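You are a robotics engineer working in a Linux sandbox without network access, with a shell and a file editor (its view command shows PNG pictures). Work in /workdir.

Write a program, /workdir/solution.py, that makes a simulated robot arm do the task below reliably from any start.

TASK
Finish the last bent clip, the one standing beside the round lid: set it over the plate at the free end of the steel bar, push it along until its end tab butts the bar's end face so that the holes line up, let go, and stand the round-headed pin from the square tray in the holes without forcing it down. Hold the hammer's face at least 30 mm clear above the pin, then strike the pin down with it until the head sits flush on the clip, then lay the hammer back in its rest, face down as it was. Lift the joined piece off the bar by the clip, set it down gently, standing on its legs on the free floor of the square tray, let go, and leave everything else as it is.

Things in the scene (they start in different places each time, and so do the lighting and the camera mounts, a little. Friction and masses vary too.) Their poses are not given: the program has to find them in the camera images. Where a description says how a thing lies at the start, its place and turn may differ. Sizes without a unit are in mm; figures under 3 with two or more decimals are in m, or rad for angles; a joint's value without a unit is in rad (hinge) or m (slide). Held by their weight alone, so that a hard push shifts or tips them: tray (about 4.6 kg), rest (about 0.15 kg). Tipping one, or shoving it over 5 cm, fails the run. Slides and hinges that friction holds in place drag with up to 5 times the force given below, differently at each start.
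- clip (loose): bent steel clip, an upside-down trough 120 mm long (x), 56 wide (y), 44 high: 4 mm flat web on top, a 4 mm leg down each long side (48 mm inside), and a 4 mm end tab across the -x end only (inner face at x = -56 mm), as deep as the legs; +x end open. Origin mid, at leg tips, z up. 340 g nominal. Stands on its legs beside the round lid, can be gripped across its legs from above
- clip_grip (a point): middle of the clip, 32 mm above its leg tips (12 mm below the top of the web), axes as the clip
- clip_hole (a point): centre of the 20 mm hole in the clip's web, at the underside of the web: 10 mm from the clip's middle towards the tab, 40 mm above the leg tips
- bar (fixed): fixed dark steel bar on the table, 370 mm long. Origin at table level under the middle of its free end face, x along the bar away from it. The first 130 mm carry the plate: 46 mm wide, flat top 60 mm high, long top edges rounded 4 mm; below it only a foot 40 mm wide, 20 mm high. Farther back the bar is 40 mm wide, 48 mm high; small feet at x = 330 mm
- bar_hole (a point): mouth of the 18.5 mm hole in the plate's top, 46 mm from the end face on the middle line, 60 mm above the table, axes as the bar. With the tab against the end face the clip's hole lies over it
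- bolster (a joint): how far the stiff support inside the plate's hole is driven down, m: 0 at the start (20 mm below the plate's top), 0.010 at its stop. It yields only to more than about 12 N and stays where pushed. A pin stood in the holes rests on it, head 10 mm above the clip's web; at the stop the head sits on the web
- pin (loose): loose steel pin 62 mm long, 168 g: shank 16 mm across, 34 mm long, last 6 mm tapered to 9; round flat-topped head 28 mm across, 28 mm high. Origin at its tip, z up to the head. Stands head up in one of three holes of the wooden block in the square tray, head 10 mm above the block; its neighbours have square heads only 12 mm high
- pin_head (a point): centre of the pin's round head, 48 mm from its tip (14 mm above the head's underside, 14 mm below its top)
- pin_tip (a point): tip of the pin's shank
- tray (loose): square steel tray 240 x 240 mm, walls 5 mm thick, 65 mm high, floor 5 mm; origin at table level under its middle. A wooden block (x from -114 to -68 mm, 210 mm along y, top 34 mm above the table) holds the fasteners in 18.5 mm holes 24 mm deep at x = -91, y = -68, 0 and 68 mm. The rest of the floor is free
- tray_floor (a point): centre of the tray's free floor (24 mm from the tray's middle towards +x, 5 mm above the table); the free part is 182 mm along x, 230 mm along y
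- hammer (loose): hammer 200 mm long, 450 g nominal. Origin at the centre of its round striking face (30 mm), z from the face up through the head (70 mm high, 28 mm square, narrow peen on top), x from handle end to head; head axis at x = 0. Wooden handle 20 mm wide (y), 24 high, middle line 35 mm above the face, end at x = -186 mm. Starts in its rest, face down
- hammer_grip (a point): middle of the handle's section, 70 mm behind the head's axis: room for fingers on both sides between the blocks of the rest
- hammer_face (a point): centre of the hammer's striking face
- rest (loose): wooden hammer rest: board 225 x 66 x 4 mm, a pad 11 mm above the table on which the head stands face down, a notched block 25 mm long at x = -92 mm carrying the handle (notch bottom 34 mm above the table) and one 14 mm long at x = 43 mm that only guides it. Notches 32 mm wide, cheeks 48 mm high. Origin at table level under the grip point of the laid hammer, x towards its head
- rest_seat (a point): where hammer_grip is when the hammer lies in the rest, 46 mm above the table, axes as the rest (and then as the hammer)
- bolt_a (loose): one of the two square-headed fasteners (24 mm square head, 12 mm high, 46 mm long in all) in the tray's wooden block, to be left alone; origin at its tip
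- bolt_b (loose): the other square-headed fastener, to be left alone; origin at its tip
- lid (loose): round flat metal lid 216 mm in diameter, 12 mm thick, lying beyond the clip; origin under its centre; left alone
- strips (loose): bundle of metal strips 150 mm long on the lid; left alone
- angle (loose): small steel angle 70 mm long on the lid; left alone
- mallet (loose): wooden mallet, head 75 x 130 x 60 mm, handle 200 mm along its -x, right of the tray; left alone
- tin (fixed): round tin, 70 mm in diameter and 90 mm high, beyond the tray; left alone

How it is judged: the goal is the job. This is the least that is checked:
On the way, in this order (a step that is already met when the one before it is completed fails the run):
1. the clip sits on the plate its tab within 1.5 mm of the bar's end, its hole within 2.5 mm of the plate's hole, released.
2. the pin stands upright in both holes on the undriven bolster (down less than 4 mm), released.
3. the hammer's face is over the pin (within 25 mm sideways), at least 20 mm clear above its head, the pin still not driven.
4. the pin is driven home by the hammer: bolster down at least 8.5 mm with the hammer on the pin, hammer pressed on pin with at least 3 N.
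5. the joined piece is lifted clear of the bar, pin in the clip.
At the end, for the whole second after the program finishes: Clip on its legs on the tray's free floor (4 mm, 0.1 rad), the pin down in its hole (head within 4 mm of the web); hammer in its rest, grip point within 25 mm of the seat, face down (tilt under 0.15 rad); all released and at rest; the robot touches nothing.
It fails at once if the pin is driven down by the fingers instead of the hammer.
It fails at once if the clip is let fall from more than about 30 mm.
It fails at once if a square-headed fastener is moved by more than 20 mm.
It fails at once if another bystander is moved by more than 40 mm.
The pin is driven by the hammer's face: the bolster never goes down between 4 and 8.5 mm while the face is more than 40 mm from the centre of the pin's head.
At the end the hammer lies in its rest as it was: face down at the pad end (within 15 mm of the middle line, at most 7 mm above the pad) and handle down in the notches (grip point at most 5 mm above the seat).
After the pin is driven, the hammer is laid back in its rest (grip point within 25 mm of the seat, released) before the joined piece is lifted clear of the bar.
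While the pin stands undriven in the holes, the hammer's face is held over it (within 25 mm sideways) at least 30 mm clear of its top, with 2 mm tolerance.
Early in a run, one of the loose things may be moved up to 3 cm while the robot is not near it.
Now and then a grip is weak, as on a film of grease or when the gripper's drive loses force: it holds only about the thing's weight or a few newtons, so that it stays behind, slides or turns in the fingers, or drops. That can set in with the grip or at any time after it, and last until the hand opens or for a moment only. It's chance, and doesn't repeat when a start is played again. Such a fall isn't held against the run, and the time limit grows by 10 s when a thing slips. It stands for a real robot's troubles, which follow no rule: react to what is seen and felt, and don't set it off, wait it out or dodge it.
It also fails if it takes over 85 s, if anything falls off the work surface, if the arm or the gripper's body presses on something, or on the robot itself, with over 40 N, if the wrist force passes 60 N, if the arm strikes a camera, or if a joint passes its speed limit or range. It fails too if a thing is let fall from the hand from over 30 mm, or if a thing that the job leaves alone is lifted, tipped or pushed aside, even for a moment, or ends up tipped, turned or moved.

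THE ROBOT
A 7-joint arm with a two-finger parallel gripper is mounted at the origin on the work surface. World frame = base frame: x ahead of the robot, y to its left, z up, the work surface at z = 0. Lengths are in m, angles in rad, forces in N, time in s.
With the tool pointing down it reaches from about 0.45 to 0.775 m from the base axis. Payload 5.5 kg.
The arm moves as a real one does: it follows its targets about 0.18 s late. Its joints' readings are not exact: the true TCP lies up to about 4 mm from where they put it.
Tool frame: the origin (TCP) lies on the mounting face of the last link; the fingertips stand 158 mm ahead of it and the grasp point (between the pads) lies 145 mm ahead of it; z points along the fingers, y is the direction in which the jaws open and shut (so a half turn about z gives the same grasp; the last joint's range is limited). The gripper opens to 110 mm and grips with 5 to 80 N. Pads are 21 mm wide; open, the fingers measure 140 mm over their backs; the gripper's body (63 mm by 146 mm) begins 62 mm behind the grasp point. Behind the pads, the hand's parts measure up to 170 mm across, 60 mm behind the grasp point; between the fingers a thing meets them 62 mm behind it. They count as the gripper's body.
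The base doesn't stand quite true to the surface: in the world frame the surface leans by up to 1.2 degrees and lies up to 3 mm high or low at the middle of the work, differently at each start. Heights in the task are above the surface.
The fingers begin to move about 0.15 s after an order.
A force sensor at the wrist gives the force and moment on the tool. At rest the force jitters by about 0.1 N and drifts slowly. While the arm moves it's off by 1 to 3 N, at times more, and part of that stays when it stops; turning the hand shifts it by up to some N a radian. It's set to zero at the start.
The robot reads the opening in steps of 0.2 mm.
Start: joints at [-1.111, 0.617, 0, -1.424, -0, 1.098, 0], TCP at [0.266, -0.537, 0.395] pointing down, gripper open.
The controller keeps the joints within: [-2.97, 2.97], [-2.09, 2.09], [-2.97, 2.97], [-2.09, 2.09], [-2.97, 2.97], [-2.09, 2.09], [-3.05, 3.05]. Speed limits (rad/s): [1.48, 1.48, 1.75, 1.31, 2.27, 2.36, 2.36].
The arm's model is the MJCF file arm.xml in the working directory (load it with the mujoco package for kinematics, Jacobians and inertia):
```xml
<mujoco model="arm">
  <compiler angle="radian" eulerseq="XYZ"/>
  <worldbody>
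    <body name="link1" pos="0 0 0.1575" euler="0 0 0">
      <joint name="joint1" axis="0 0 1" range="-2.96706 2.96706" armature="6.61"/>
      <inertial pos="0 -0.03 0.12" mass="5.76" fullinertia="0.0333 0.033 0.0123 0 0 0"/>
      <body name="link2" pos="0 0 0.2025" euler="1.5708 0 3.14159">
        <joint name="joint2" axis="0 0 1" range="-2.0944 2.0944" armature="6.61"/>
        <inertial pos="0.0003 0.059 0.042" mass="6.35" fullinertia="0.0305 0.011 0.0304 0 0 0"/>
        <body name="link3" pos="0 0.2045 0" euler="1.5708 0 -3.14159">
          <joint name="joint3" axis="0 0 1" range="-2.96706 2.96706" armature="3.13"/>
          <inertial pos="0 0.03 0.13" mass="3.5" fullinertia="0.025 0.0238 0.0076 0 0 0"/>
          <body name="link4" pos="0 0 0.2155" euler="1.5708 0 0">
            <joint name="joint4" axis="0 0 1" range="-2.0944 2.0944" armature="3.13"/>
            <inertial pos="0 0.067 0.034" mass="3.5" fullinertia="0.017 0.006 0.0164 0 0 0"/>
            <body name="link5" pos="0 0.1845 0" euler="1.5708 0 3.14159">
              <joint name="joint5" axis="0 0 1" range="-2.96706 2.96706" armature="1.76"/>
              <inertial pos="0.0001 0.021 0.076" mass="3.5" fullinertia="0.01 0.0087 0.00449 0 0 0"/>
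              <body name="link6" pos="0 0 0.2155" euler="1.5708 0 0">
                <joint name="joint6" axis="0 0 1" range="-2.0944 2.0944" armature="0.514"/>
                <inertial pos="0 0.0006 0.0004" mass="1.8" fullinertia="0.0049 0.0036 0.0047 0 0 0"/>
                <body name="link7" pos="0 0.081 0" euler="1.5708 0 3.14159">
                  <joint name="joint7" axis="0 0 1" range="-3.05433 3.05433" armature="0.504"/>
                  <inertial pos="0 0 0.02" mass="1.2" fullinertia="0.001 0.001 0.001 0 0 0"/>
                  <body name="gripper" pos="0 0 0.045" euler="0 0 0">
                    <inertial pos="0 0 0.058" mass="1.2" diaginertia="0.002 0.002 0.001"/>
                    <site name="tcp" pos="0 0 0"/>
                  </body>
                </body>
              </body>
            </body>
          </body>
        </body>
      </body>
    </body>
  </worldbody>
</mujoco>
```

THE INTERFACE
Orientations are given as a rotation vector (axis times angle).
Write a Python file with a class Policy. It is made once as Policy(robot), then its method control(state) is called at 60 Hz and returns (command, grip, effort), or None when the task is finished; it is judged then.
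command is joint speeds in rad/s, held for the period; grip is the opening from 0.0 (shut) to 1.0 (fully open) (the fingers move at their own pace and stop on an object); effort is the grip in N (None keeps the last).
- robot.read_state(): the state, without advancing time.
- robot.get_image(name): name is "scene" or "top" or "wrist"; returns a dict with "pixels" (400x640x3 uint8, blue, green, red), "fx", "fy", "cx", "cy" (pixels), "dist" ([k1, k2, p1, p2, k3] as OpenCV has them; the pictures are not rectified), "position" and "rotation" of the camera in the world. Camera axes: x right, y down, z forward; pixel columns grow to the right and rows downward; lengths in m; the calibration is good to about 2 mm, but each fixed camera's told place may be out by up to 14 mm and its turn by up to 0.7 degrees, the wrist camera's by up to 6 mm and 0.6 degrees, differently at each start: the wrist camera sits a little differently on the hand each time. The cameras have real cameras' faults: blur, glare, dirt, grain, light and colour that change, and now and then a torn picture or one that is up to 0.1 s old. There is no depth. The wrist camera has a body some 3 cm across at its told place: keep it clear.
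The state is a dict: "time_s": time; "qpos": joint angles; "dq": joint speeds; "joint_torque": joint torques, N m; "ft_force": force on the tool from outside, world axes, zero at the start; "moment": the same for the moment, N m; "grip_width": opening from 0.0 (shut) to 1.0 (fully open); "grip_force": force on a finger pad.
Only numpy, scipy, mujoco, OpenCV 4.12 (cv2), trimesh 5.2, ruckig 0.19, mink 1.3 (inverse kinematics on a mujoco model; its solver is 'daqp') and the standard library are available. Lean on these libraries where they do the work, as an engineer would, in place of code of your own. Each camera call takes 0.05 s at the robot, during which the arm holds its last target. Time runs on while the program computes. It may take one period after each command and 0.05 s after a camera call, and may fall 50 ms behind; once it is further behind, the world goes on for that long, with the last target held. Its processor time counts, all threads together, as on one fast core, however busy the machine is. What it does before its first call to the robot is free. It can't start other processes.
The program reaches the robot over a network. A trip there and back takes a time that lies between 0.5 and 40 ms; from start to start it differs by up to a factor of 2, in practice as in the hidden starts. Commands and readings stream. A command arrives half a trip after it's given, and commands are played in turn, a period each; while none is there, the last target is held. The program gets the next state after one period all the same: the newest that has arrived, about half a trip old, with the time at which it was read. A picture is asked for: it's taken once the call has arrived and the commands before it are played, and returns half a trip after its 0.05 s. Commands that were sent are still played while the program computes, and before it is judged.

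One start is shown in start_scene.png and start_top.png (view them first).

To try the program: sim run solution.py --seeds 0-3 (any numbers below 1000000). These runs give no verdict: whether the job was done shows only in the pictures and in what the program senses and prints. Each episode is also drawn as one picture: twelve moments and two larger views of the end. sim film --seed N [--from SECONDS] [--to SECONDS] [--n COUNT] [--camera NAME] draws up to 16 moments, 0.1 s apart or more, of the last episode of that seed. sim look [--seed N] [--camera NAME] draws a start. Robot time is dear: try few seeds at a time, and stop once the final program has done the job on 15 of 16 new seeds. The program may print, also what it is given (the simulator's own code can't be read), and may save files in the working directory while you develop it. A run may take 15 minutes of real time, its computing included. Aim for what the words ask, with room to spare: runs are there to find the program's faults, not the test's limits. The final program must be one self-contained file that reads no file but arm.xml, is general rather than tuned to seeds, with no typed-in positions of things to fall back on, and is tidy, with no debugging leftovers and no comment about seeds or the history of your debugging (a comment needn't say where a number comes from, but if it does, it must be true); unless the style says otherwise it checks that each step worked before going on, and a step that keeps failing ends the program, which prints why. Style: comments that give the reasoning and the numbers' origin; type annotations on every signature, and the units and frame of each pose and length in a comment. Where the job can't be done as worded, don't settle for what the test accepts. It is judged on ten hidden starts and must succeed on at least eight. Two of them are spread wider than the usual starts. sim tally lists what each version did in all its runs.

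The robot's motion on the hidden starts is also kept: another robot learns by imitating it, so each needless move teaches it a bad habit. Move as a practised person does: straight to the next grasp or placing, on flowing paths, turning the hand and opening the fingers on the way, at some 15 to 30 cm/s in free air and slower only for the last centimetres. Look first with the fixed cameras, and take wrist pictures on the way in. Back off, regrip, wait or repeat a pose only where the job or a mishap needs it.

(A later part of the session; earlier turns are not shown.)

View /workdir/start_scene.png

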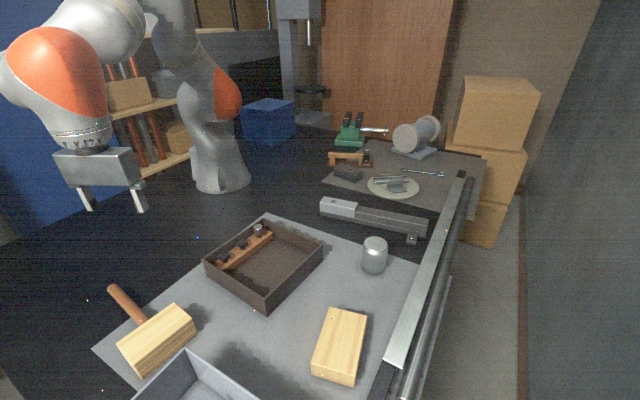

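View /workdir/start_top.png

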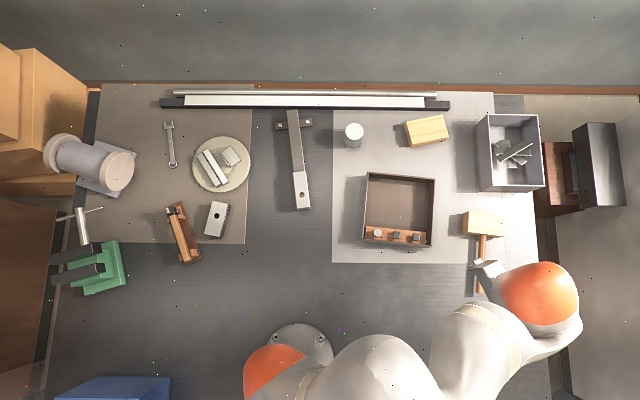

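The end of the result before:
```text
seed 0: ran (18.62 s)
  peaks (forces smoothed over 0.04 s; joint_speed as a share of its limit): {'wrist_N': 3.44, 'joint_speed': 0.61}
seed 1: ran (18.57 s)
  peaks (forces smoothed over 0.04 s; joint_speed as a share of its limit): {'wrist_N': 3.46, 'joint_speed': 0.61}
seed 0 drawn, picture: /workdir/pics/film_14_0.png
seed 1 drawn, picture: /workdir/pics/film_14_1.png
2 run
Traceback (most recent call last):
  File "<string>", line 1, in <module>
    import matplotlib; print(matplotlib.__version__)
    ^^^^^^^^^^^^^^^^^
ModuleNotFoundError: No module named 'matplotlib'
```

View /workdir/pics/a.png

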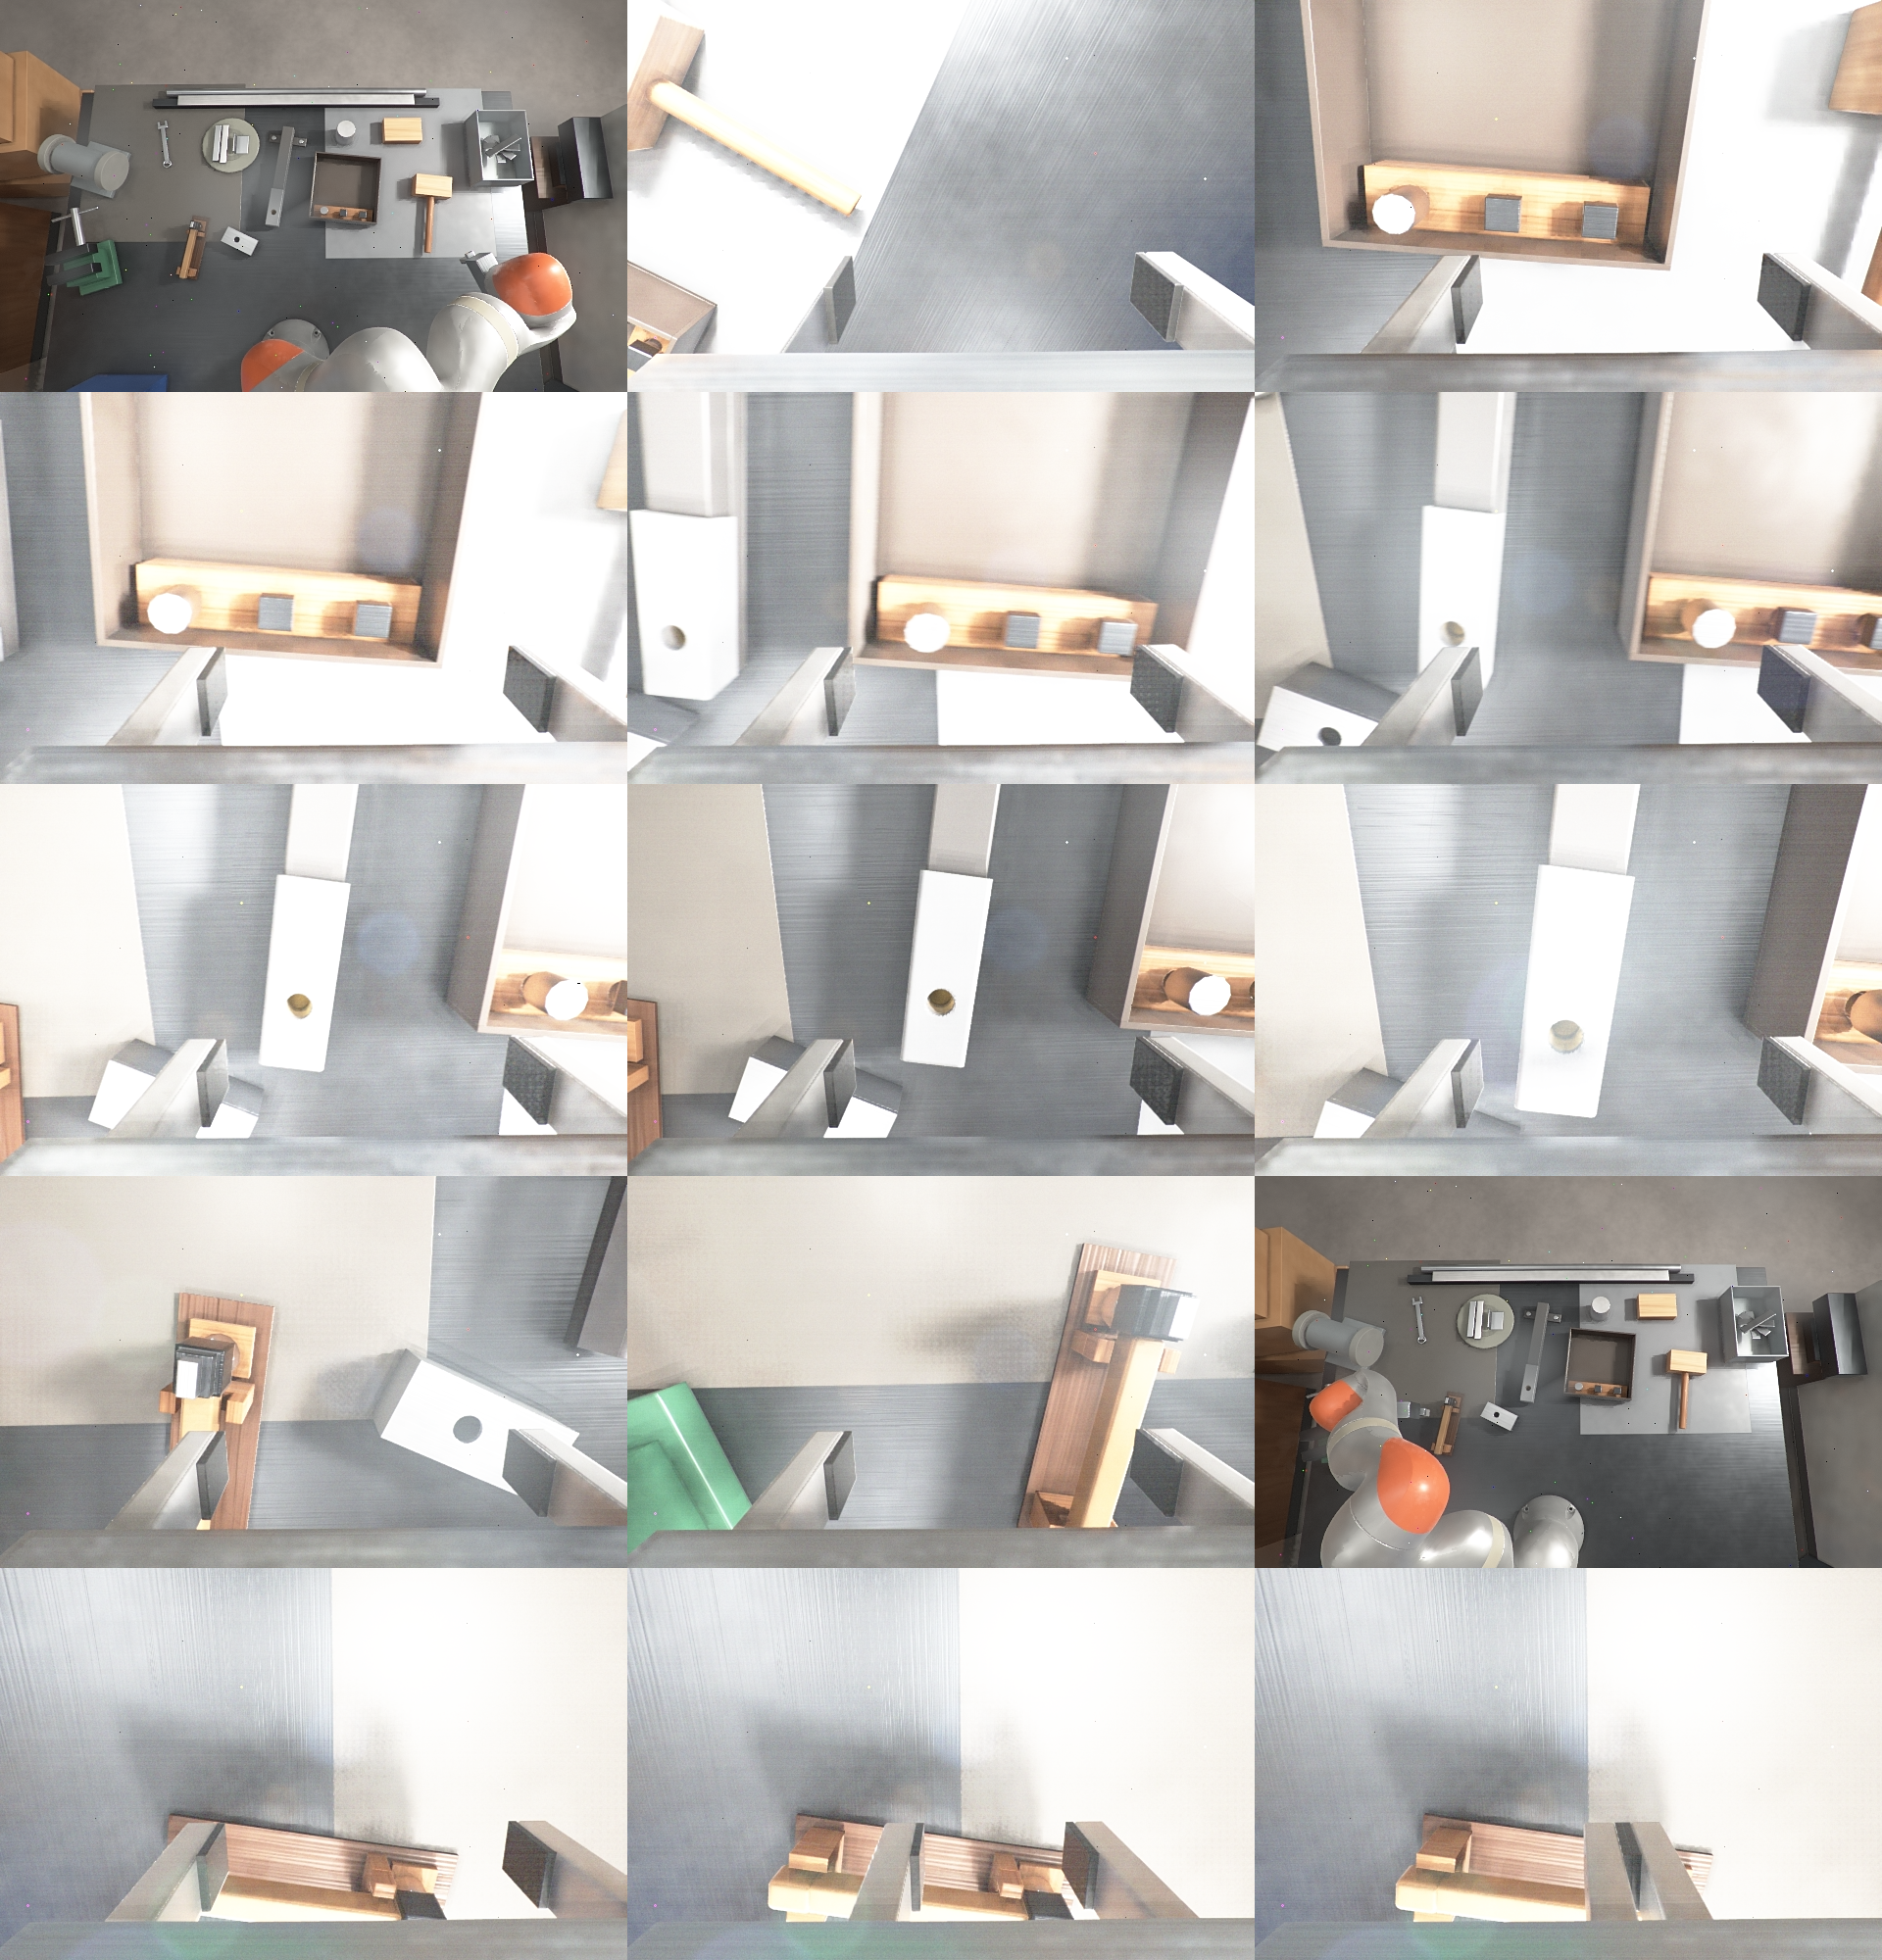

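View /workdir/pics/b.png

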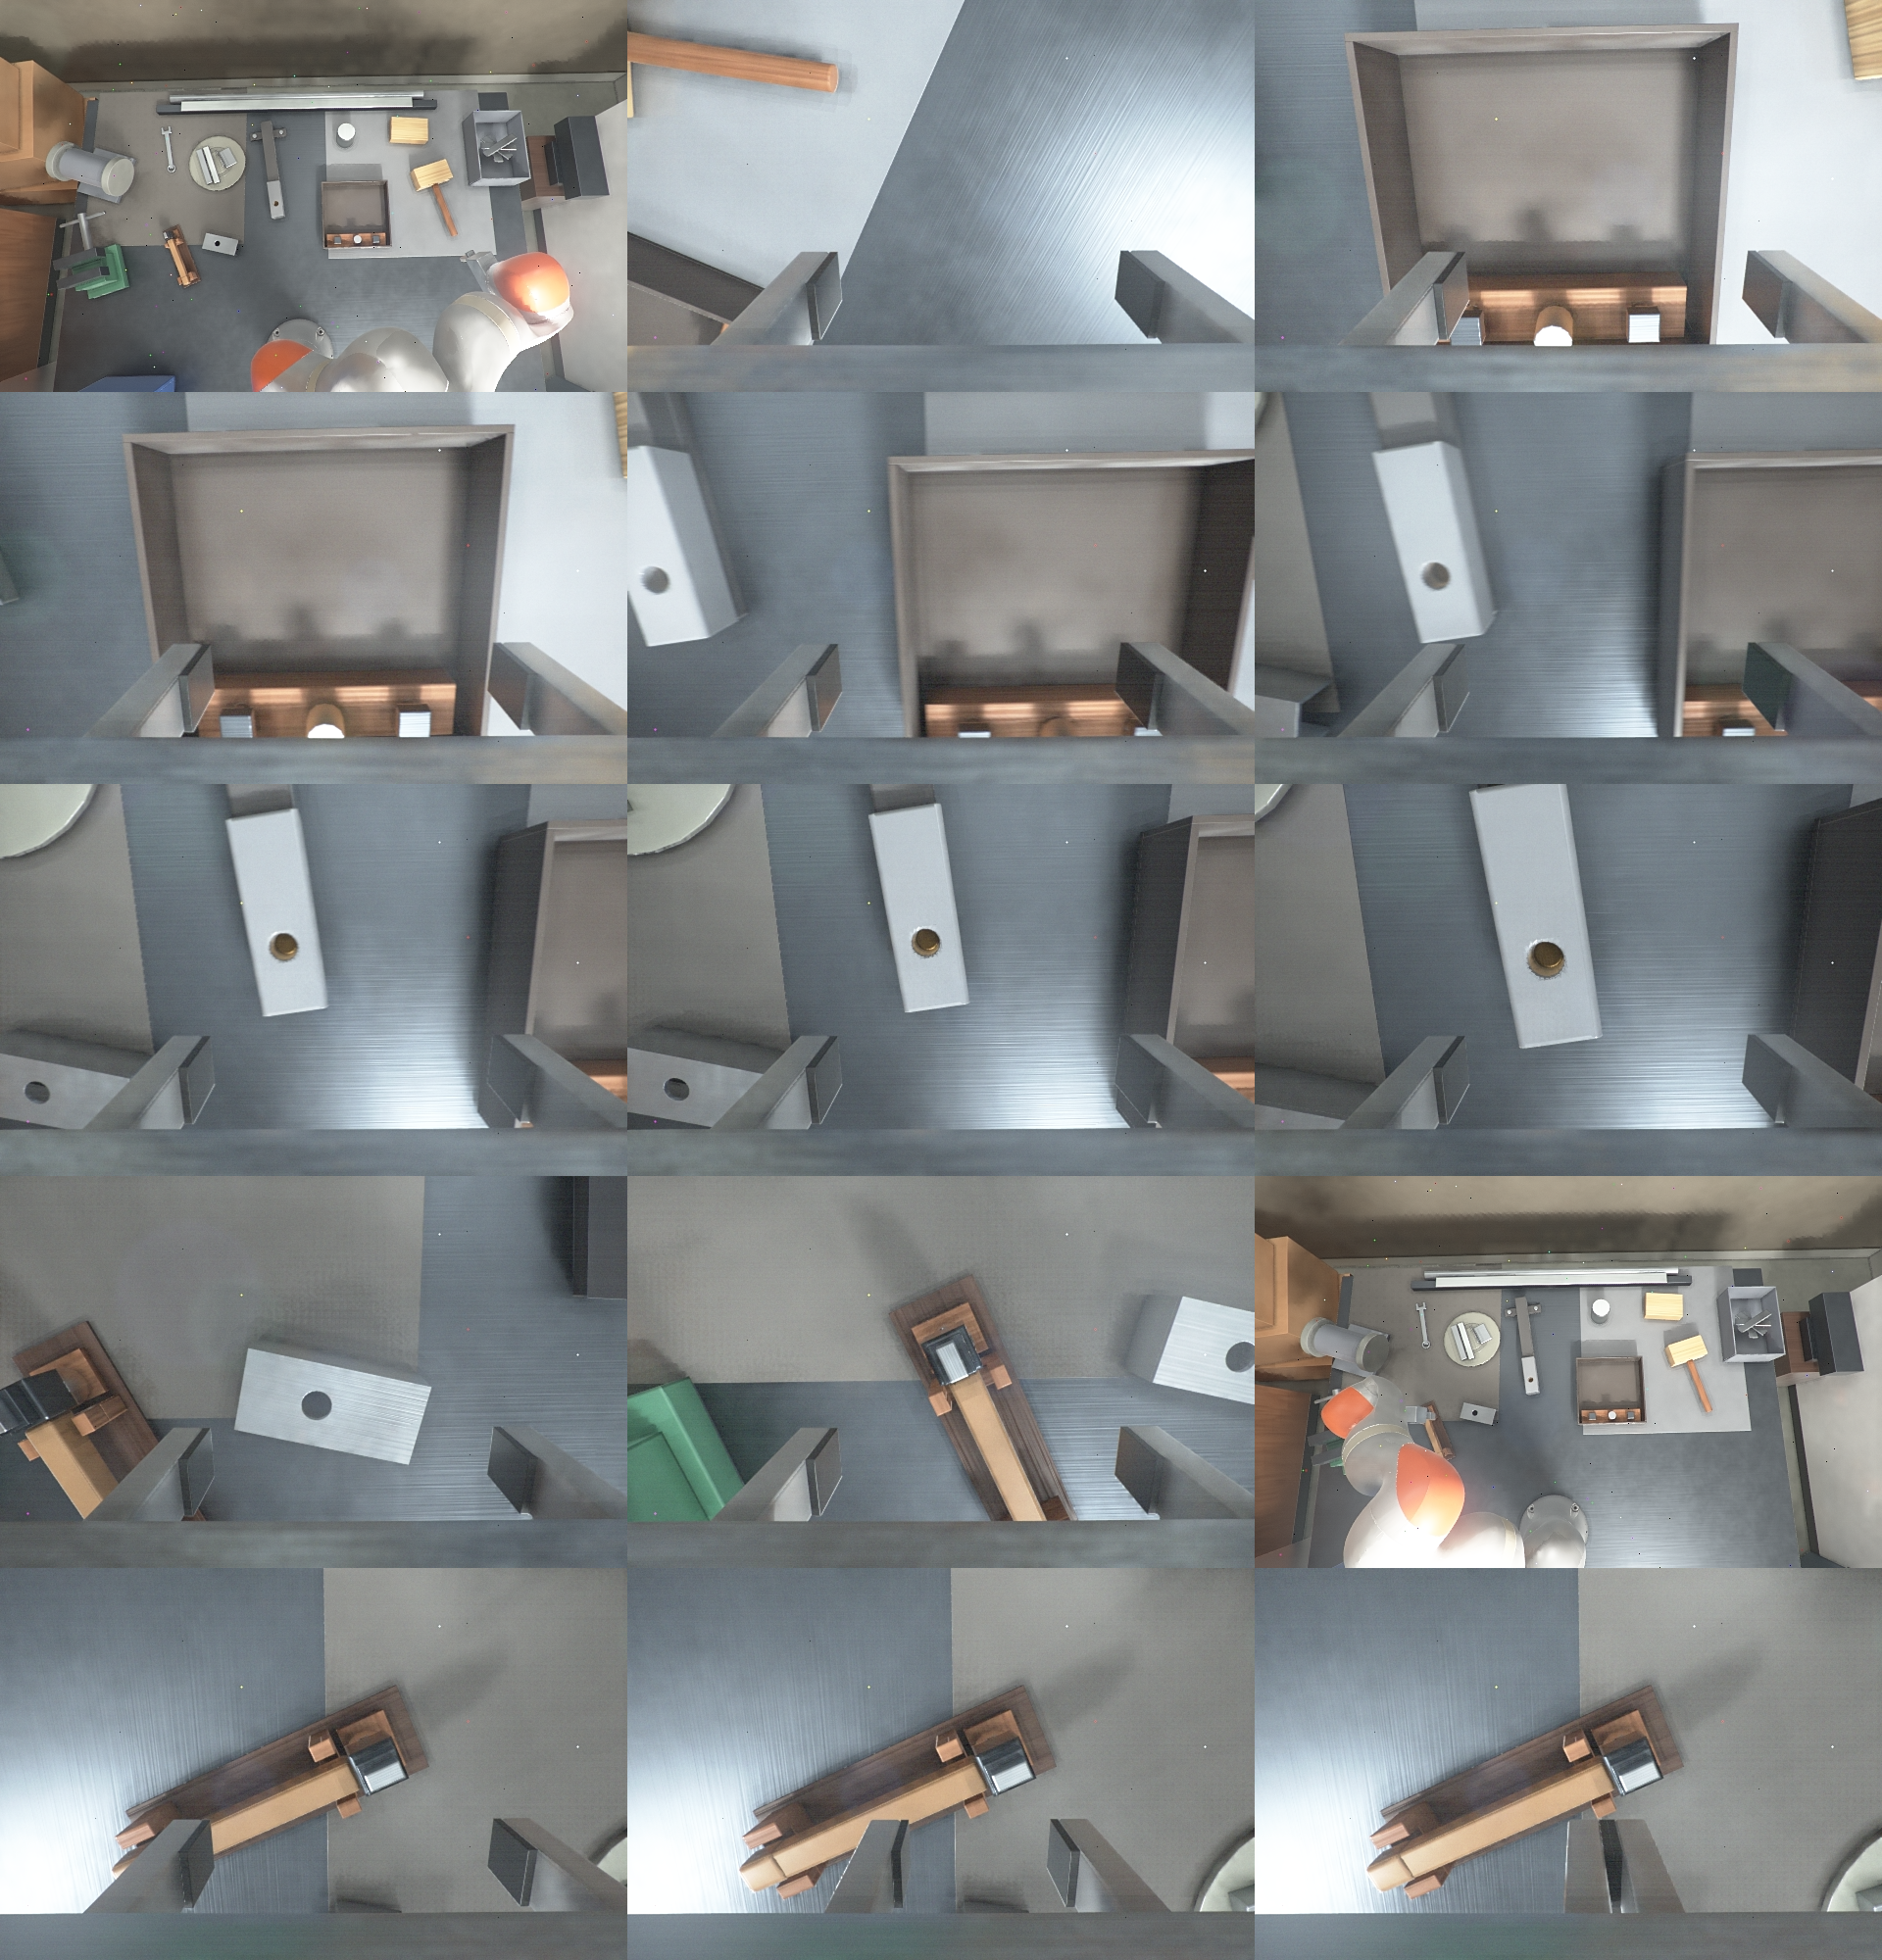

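```bash
cd /workdir; cat > dev/dyn.py <<'E'
import pickle,cv2,numpy as np,mujoco
from scipy.spatial.transform import Rotation as R
np.set_printoptions(precision=4,suppress=True,linewidth=160)
m=mujoco.MjModel.from_xml_path('arm.xml');D=mujoco.MjData(m)
def fk(q):
    D.qpos[:]=q;mujoco.mj_kinematics(m,D);return D.site_xpos[0].copy(),D.site_xmat[0].reshape(3,3).copy()
for k in (0,1):
  log,pics=pickle.load(open(f'data/sv_{k}.pkl','rb'))
  t=np.array([l[0]['time_s'] for l in log]); dt=np.diff(t); print('gaps',[(round(t[i],2),round(dt[i],3)) for i in np.where(abs(dt-1/60)>.003)[0]])
  P=np.array([fk(l[0]['qpos'])[0] for l in log]);T=np.array([fk(l[1])[0] for l in log])
  i0=np.where((T[:,2]<.3299)&(t>4))[0][0]
  if k==0:
   for i in range(i0-2,i0+50,2): print(round(t[i],3),(T[i]-T[i0-2])*1e3,(P[i]-T[i0-2])*1e3,log[i][0]['ft_force'],log[i][0]['moment'])
  for tag,tt,im,st in pics:
    p,Rt=fk(st['qpos']); 
    if im['position'][2]<1: print(tag,round(tt,3),round(st['time_s'],3),Rt.T@(im['position']-p),st['ft_force'],st['moment'],st['grip_width'])
  if k==0:
   g=np.array([l[2] for l in log]); i0=np.where(g<1)[0][0]
   print([(round(t[i]-t[i0],2),round(log[i][0]['grip_width']*110,1),round(log[i][0]['grip_force'],1)) for i in range(i0,len(log),4)])
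log,pics=pickle.load(open(f'data/sv_1.pkl','rb'))
a=[cv2.resize(pics[i][2]['pixels'][230:380,100:640],None,fx=3,fy=3,interpolation=cv2.INTER_CUBIC) for i in (7,13,14)]
log,pics=pickle.load(open(f'data/sv_0.pkl','rb'))
a+=[cv2.resize(pics[i][2]['pixels'][230:380,100:640],None,fx=3,fy=3,interpolation=cv2.INTER_CUBIC) for i in (2,)]
cv2.imwrite('pics/a.png',np.vstack(a))
E
python dev/dyn.py
```

View /workdir/pics/a.png

View /workdir/pics/film_14_1.png

```text
gaps [(np.float64(0.0), np.float64(0.142)), (np.float64(2.72), np.float64(0.083)), (np.float64(3.19), np.float64(0.083)), (np.float64(3.66), np.float64(0.092)), (np.float64(4.13), np.float64(0.083)), (np.float64(4.6), np.float64(0.083)), (np.float64(5.27), np.float64(0.083)), (np.float64(6.33), np.float64(0.083)), (np.float64(8.6), np.float64(0.083)), (np.float64(10.87), np.float64(0.15)), (np.float64(13.2), np.float64(0.083)), (np.float64(14.47), np.float64(0.092)), (np.float64(15.74), np.float64(0.083))]
5.233 [0. 0. 0.] [ 0.0022 -0.0179  0.0012] [-3.7518 -1.5113 -0.0459] [-0.0573  0.1285 -0.0372]
5.267 [ 0. -0. -5.] [ 0.0008 -0.0114 -0.0006] [-3.7242 -1.5234 -0.0358] [-0.0591  0.1286 -0.0278]
5.367 [  0.  -0. -15.] [-0.0003 -0.0033 -0.0027] [-3.6765 -1.4679 -0.0623] [-0.0609  0.129  -0.0298]
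5.4 [  0.  -0. -25.] [ 0.0059 -0.0003 -0.0813] [-4.213  -1.2824  1.4849] [-0.0609  0.1517 -0.0269]
5.433 [  0.  -0. -35.] [ 0.0856  0.0018 -1.0769] [-3.8481 -1.4656  3.8187] [-0.059   0.1299 -0.0325]
5.467 [ -0.  -0. -45.] [ 0.1964  0.0154 -3.8812] [-4.1618 -1.6191  3.8382] [-0.0518  0.126  -0.0326]
5.5 [  0.  -0. -55.] [ 0.2496  0.0153 -8.4261] [-4.7261 -2.1267  3.5351] [-0.0498  0.1376 -0.0349]
5.533 [  0.  -0. -60.] [  0.3653   0.0281 -14.4358] [-3.3496 -1.6591  3.4625] [-0.0621  0.1231 -0.0344]
5.567 [  0.  -0. -60.] [  0.4646   0.0384 -21.6037] [-4.3719 -2.263   2.8085] [-0.0566  0.1357 -0.0329]
5.6 [  0.  -0. -60.] [  0.5297   0.0435 -29.5488] [-3.4953 -1.095   0.1252] [-0.0458  0.0992 -0.03  ]
5.633 [  0.  -0. -60.] [  0.467    0.0419 -37.1667] [-4.7748 -0.7362 -2.9993] [-0.0571  0.1257 -0.033 ]
5.667 [  0.  -0. -60.] [  0.3281   0.0416 -43.4604] [-2.9175 -1.2248 -2.5025] [-0.0529  0.1313 -0.0279]
5.7 [  0.  -0. -60.] [  0.2552   0.03   -48.2241] [-3.6198 -1.7817 -2.1049] [-0.0558  0.123  -0.0308]
5.733 [  0.  -0. -60.] [  0.1361   0.0234 -51.7374] [-3.0765 -1.8547 -1.3234] [-0.0597  0.1364 -0.0271]
5.767 [  0.  -0. -60.] [  0.0795   0.0122 -54.186 ] [-3.2074 -1.8176 -1.4177] [-0.046   0.1342 -0.0345]
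5.8 [  0.  -0. -60.] [  0.0383   0.0074 -55.973 ] [-3.4363 -1.5217 -0.9424] [-0.0559  0.1355 -0.0319]
5.833 [  0.  -0. -60.] [  0.014    0.0049 -57.22  ] [-3.552  -1.7018 -0.9685] [-0.0539  0.1317 -0.0355]
5.867 [  0.  -0. -60.] [  0.0022   0.0006 -58.0807] [-3.5724 -1.7273 -0.4794] [-0.0543  0.1258 -0.0357]
5.9 [  0.  -0. -60.] [ -0.0008   0.0007 -58.6751] [-3.644  -1.8321 -0.0781] [-0.0526  0.1294 -0.0227]
5.933 [  0.  -0. -60.] [  0.      -0.003  -59.0847] [-3.3618 -1.2865 -0.0473] [-0.0531  0.1283 -0.0281]
5.967 [  0.  -0. -60.] [ -0.0015  -0.0003 -59.3662] [-3.4184 -1.5116  0.1966] [-0.0576  0.1286 -0.0322]
6.0 [  0.  -0. -60.] [ -0.0024  -0.0011 -59.5647] [-3.4555 -1.278   0.1092] [-0.0549  0.1222 -0.0285]
6.033 [  0.  -0. -60.] [ -0.0033  -0.0042 -59.6978] [-3.655  -1.3765 -0.0517] [-0.0535  0.1232 -0.0349]
6.067 [  0.  -0. -60.] [ -0.0041  -0.     -59.7916] [-3.7153 -1.2599  0.0171] [-0.0574  0.1304 -0.0312]
6.1 [  0.  -0. -60.] [ -0.0042  -0.004  -59.8619] [-3.6757 -1.2072  0.0291] [-0.0574  0.1281 -0.033 ]
6.133 [  0.  -0. -60.] [ -0.0006  -0.0025 -59.9   ] [-3.807  -1.3474 -0.0696] [-0.0541  0.1248 -0.0359]
still 0.0 0.125 [-0.0647  0.0163  0.0207] [ 0.0297 -0.02    0.0514] [-0.0021 -0.0007  0.0039] 0.999475113122172
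still 2.725 2.792 [-0.0647  0.0163  0.0207] [-3.7179 -1.3903 -0.1518] [-0.0589  0.1321 -0.0264] 0.999475113122172
mov 3.192 3.258 [-0.0629  0.009   0.0208] [-2.9533 -1.2343  0.2439] [-0.0426  0.1232 -0.0348] 0.999475113122172
mov 3.658 3.733 [-0.0636  0.0012  0.0207] [-3.4602  0.4959  0.3037] [ 0.087   0.1007 -0.0292] 0.999475113122172
mov 4.133 4.2 [-0.0662  0.0048  0.0207] [-2.7927 -0.8293  0.8776] [ 0.0503  0.1314 -0.0296] 0.999475113122172
mov 4.6 4.667 [-0.0658  0.0126  0.0207] [-3.986  -0.9814 -0.4435] [ 0.0204  0.1474 -0.0309] 0.999475113122172
still 5.267 5.333 [-0.0647  0.0163  0.0207] [-3.787  -1.4925 -0.0545] [-0.0552  0.1304 -0.0335] 0.999475113122172
still 6.333 6.4 [-0.0647  0.0163  0.0207] [-3.713  -1.3609 -0.1155] [-0.0539  0.1251 -0.0283] 0.999475113122172
still 8.6 8.667 [-0.0647  0.0163  0.0207] [-3.787  -1.5757  0.0584] [-0.0633  0.1285 -0.0321] 0.999475113122172
still 10.867 10.933 [-0.0647  0.0163  0.0207] [-3.6781 -1.4591  0.0122] [-0.0602  0.1253 -0.0248] 0.999475113122172
still 13.2 13.267 [-0.0647  0.0163  0.0207] [-2.8942 -6.7356  0.0359] [-0.2418  0.097  -0.0694] 0.999475113122172
still 14.467 14.542 [-0.0647  0.0163  0.0207] [-2.9043 -6.8154  0.0666] [-0.2499  0.0957 -0.0735] 0.499737556561086
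still 15.742 15.808 [-0.0647  0.0163  0.0207] [-2.9214 -6.899   0.0557] [-0.244   0.0944 -0.0663] 0.004217194570135746
[(np.float64(0.0), 109.9, 0.0), (np.float64(0.13), 109.9, 0.0), (np.float64(0.2), 109.9, 0.0), (np.float64(0.27), 105.3, 0.0), (np.float64(0.33), 84.2, 0.0), (np.float64(0.4), 63.1, 0.0), (np.float64(0.47), 57.1, 0.0), (np.float64(0.53), 55.4, 0.0), (np.float64(0.6), 55.2, 0.0), (np.float64(0.67), 55.0, 0.0), (np.float64(0.73), 55.0, 0.0), (np.float64(0.8), 55.0, 0.0), (np.float64(0.87), 55.0, 0.0), (np.float64(0.93), 55.0, 0.0), (np.float64(1.0), 55.0, 0.0), (np.float64(1.07), 55.0, 0.0), (np.float64(1.13), 55.0, 0.0), (np.float64(1.2), 55.0, 0.0), (np.float64(1.27), 55.0, 0.0), (np.float64(1.41), 55.0, 0.0), (np.float64(1.48), 55.0, 0.0), (np.float64(1.54), 50.3, 0.0), (np.float64(1.61), 29.2, 0.0), (np.float64(1.68), 8.1, 0.0), (np.float64(1.74), 2.1, 0.0), (np.float64(1.81), 0.5, 0.0), (np.float64(1.88), 0.5, 0.0), (np.float64(1.94), 0.5, 0.0), (np.float64(2.01), 0.5, 0.0), (np.float64(2.08), 0.5, 0.0), (np.float64(2.14), 0.5, 0.0), (np.float64(2.21), 0.5, 0.0), (np.float64(2.28), 0.5, 0.0), (np.float64(2.34), 0.5, 0.0), (np.float64(2.41), 0.5, 0.0), (np.float64(2.48), 0.5, 0.0), (np.float64(2.54), 0.5, 0.0), (np.float64(2.68), 0.5, 0.0), (np.float64(2.74), 0.5, 0.0), (np.float64(2.81), 5.3, 0.0), (np.float64(2.88), 26.2, 0.0), (np.float64(2.94), 52.4, 0.0), (np.float64(3.01), 80.0, 0.0), (np.float64(3.07), 101.8, 0.0), (np.float64(3.14), 108.1, 0.0), (np.float64(3.21), 109.5, 0.0), (np.float64(3.28), 109.9, 0.0), (np.float64(3.34), 109.9, 0.0), (np.float64(3.41), 109.9, 0.0), (np.float64(3.48), 109.9, 0.0), (np.float64(3.54), 109.9, 0.0), (np.float64(3.61), 109.9, 0.0), (np.float64(3.68), 109.9, 0.0), (np.float64(3.74), 109.9, 0.0), (np.float64(3.81), 109.9, 0.0), (np.float64(3.88), 109.9, 0.0), (np.float64(3.94), 109.9, 0.0), (np.float64(4.01), 109.9, 0.0), (np.float64(4.07), 109.9, 0.0)]
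gaps [(np.float64(0.0), np.float64(0.133)), (np.float64(2.72), np.float64(0.083)), (np.float64(3.18), np.float64(0.083)), (np.float64(3.65), np.float64(0.083)), (np.float64(4.12), np.float64(0.075)), (np.float64(4.58), np.float64(0.083)), (np.float64(5.24), np.float64(0.075)), (np.float64(6.3), np.float64(0.083)), (np.float64(8.57), np.float64(0.075)), (np.float64(10.82), np.float64(0.15)), (np.float64(13.16), np.float64(0.083)), (np.float64(14.42), np.float64(0.083)), (np.float64(15.69), np.float64(0.083))]
still 0.0 0.117 [-0.0647  0.0164  0.0207] [ 0.0746 -0.0006  0.0003] [ 0.0035 -0.0053  0.0001] 0.999475113122172
still 2.717 2.783 [-0.0647  0.0163  0.0207] [0.9627 2.678  0.0071] [ 0.0085 -0.0068 -0.0513] 0.999475113122172
mov 3.183 3.25 [-0.0629  0.009   0.0208] [ 1.4922  3.5136 -0.9077] [ 0.0157 -0.0127 -0.0477] 0.999475113122172
mov 3.65 3.717 [-0.0637  0.0033  0.0207] [ 1.7246  3.9796 -0.0512] [ 0.0855 -0.0307 -0.0525] 0.999475113122172
mov 4.117 4.175 [-0.066   0.0067  0.0207] [1.253  3.3354 0.2052] [ 0.0664 -0.0082 -0.048 ] 0.999475113122172
mov 4.575 4.642 [-0.0658  0.0126  0.0207] [1.496  3.4714 0.1363] [ 0.0801  0.018  -0.05  ] 0.999475113122172
still 5.242 5.3 [-0.0647  0.0163  0.0207] [1.0893 2.4403 0.1106] [-0.0021  0.0006 -0.0454] 0.999475113122172
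still 6.3 6.367 [-0.0647  0.0164  0.0207] [0.8063 2.5227 0.0291] [ 0.0029  0.0016 -0.0429] 0.999475113122172
still 8.567 8.625 [-0.0647  0.0163  0.0207] [1.0878 2.4214 0.0085] [ 0.0078 -0.0011 -0.0422] 0.999475113122172
still 10.825 10.892 [-0.0647  0.0163  0.0207] [1.118  2.6051 0.0162] [-0.0041 -0.0077 -0.0504] 0.999475113122172
still 13.158 13.225 [-0.0647  0.0163  0.0207] [-1.9285  4.4805  0.0099] [ 0.0148  0.0117 -0.0547] 0.999475113122172
still 14.425 14.492 [-0.0647  0.0163  0.0207] [-1.9082  4.4834  0.1532] [ 0.0095  0.0068 -0.0563] 0.499737556561086
still 15.692 15.758 [-0.0647  0.0163  0.0207] [-1.9223  4.5021 -0.012 ] [ 0.0105  0.0088 -0.0549] 0.004217194570135746
```

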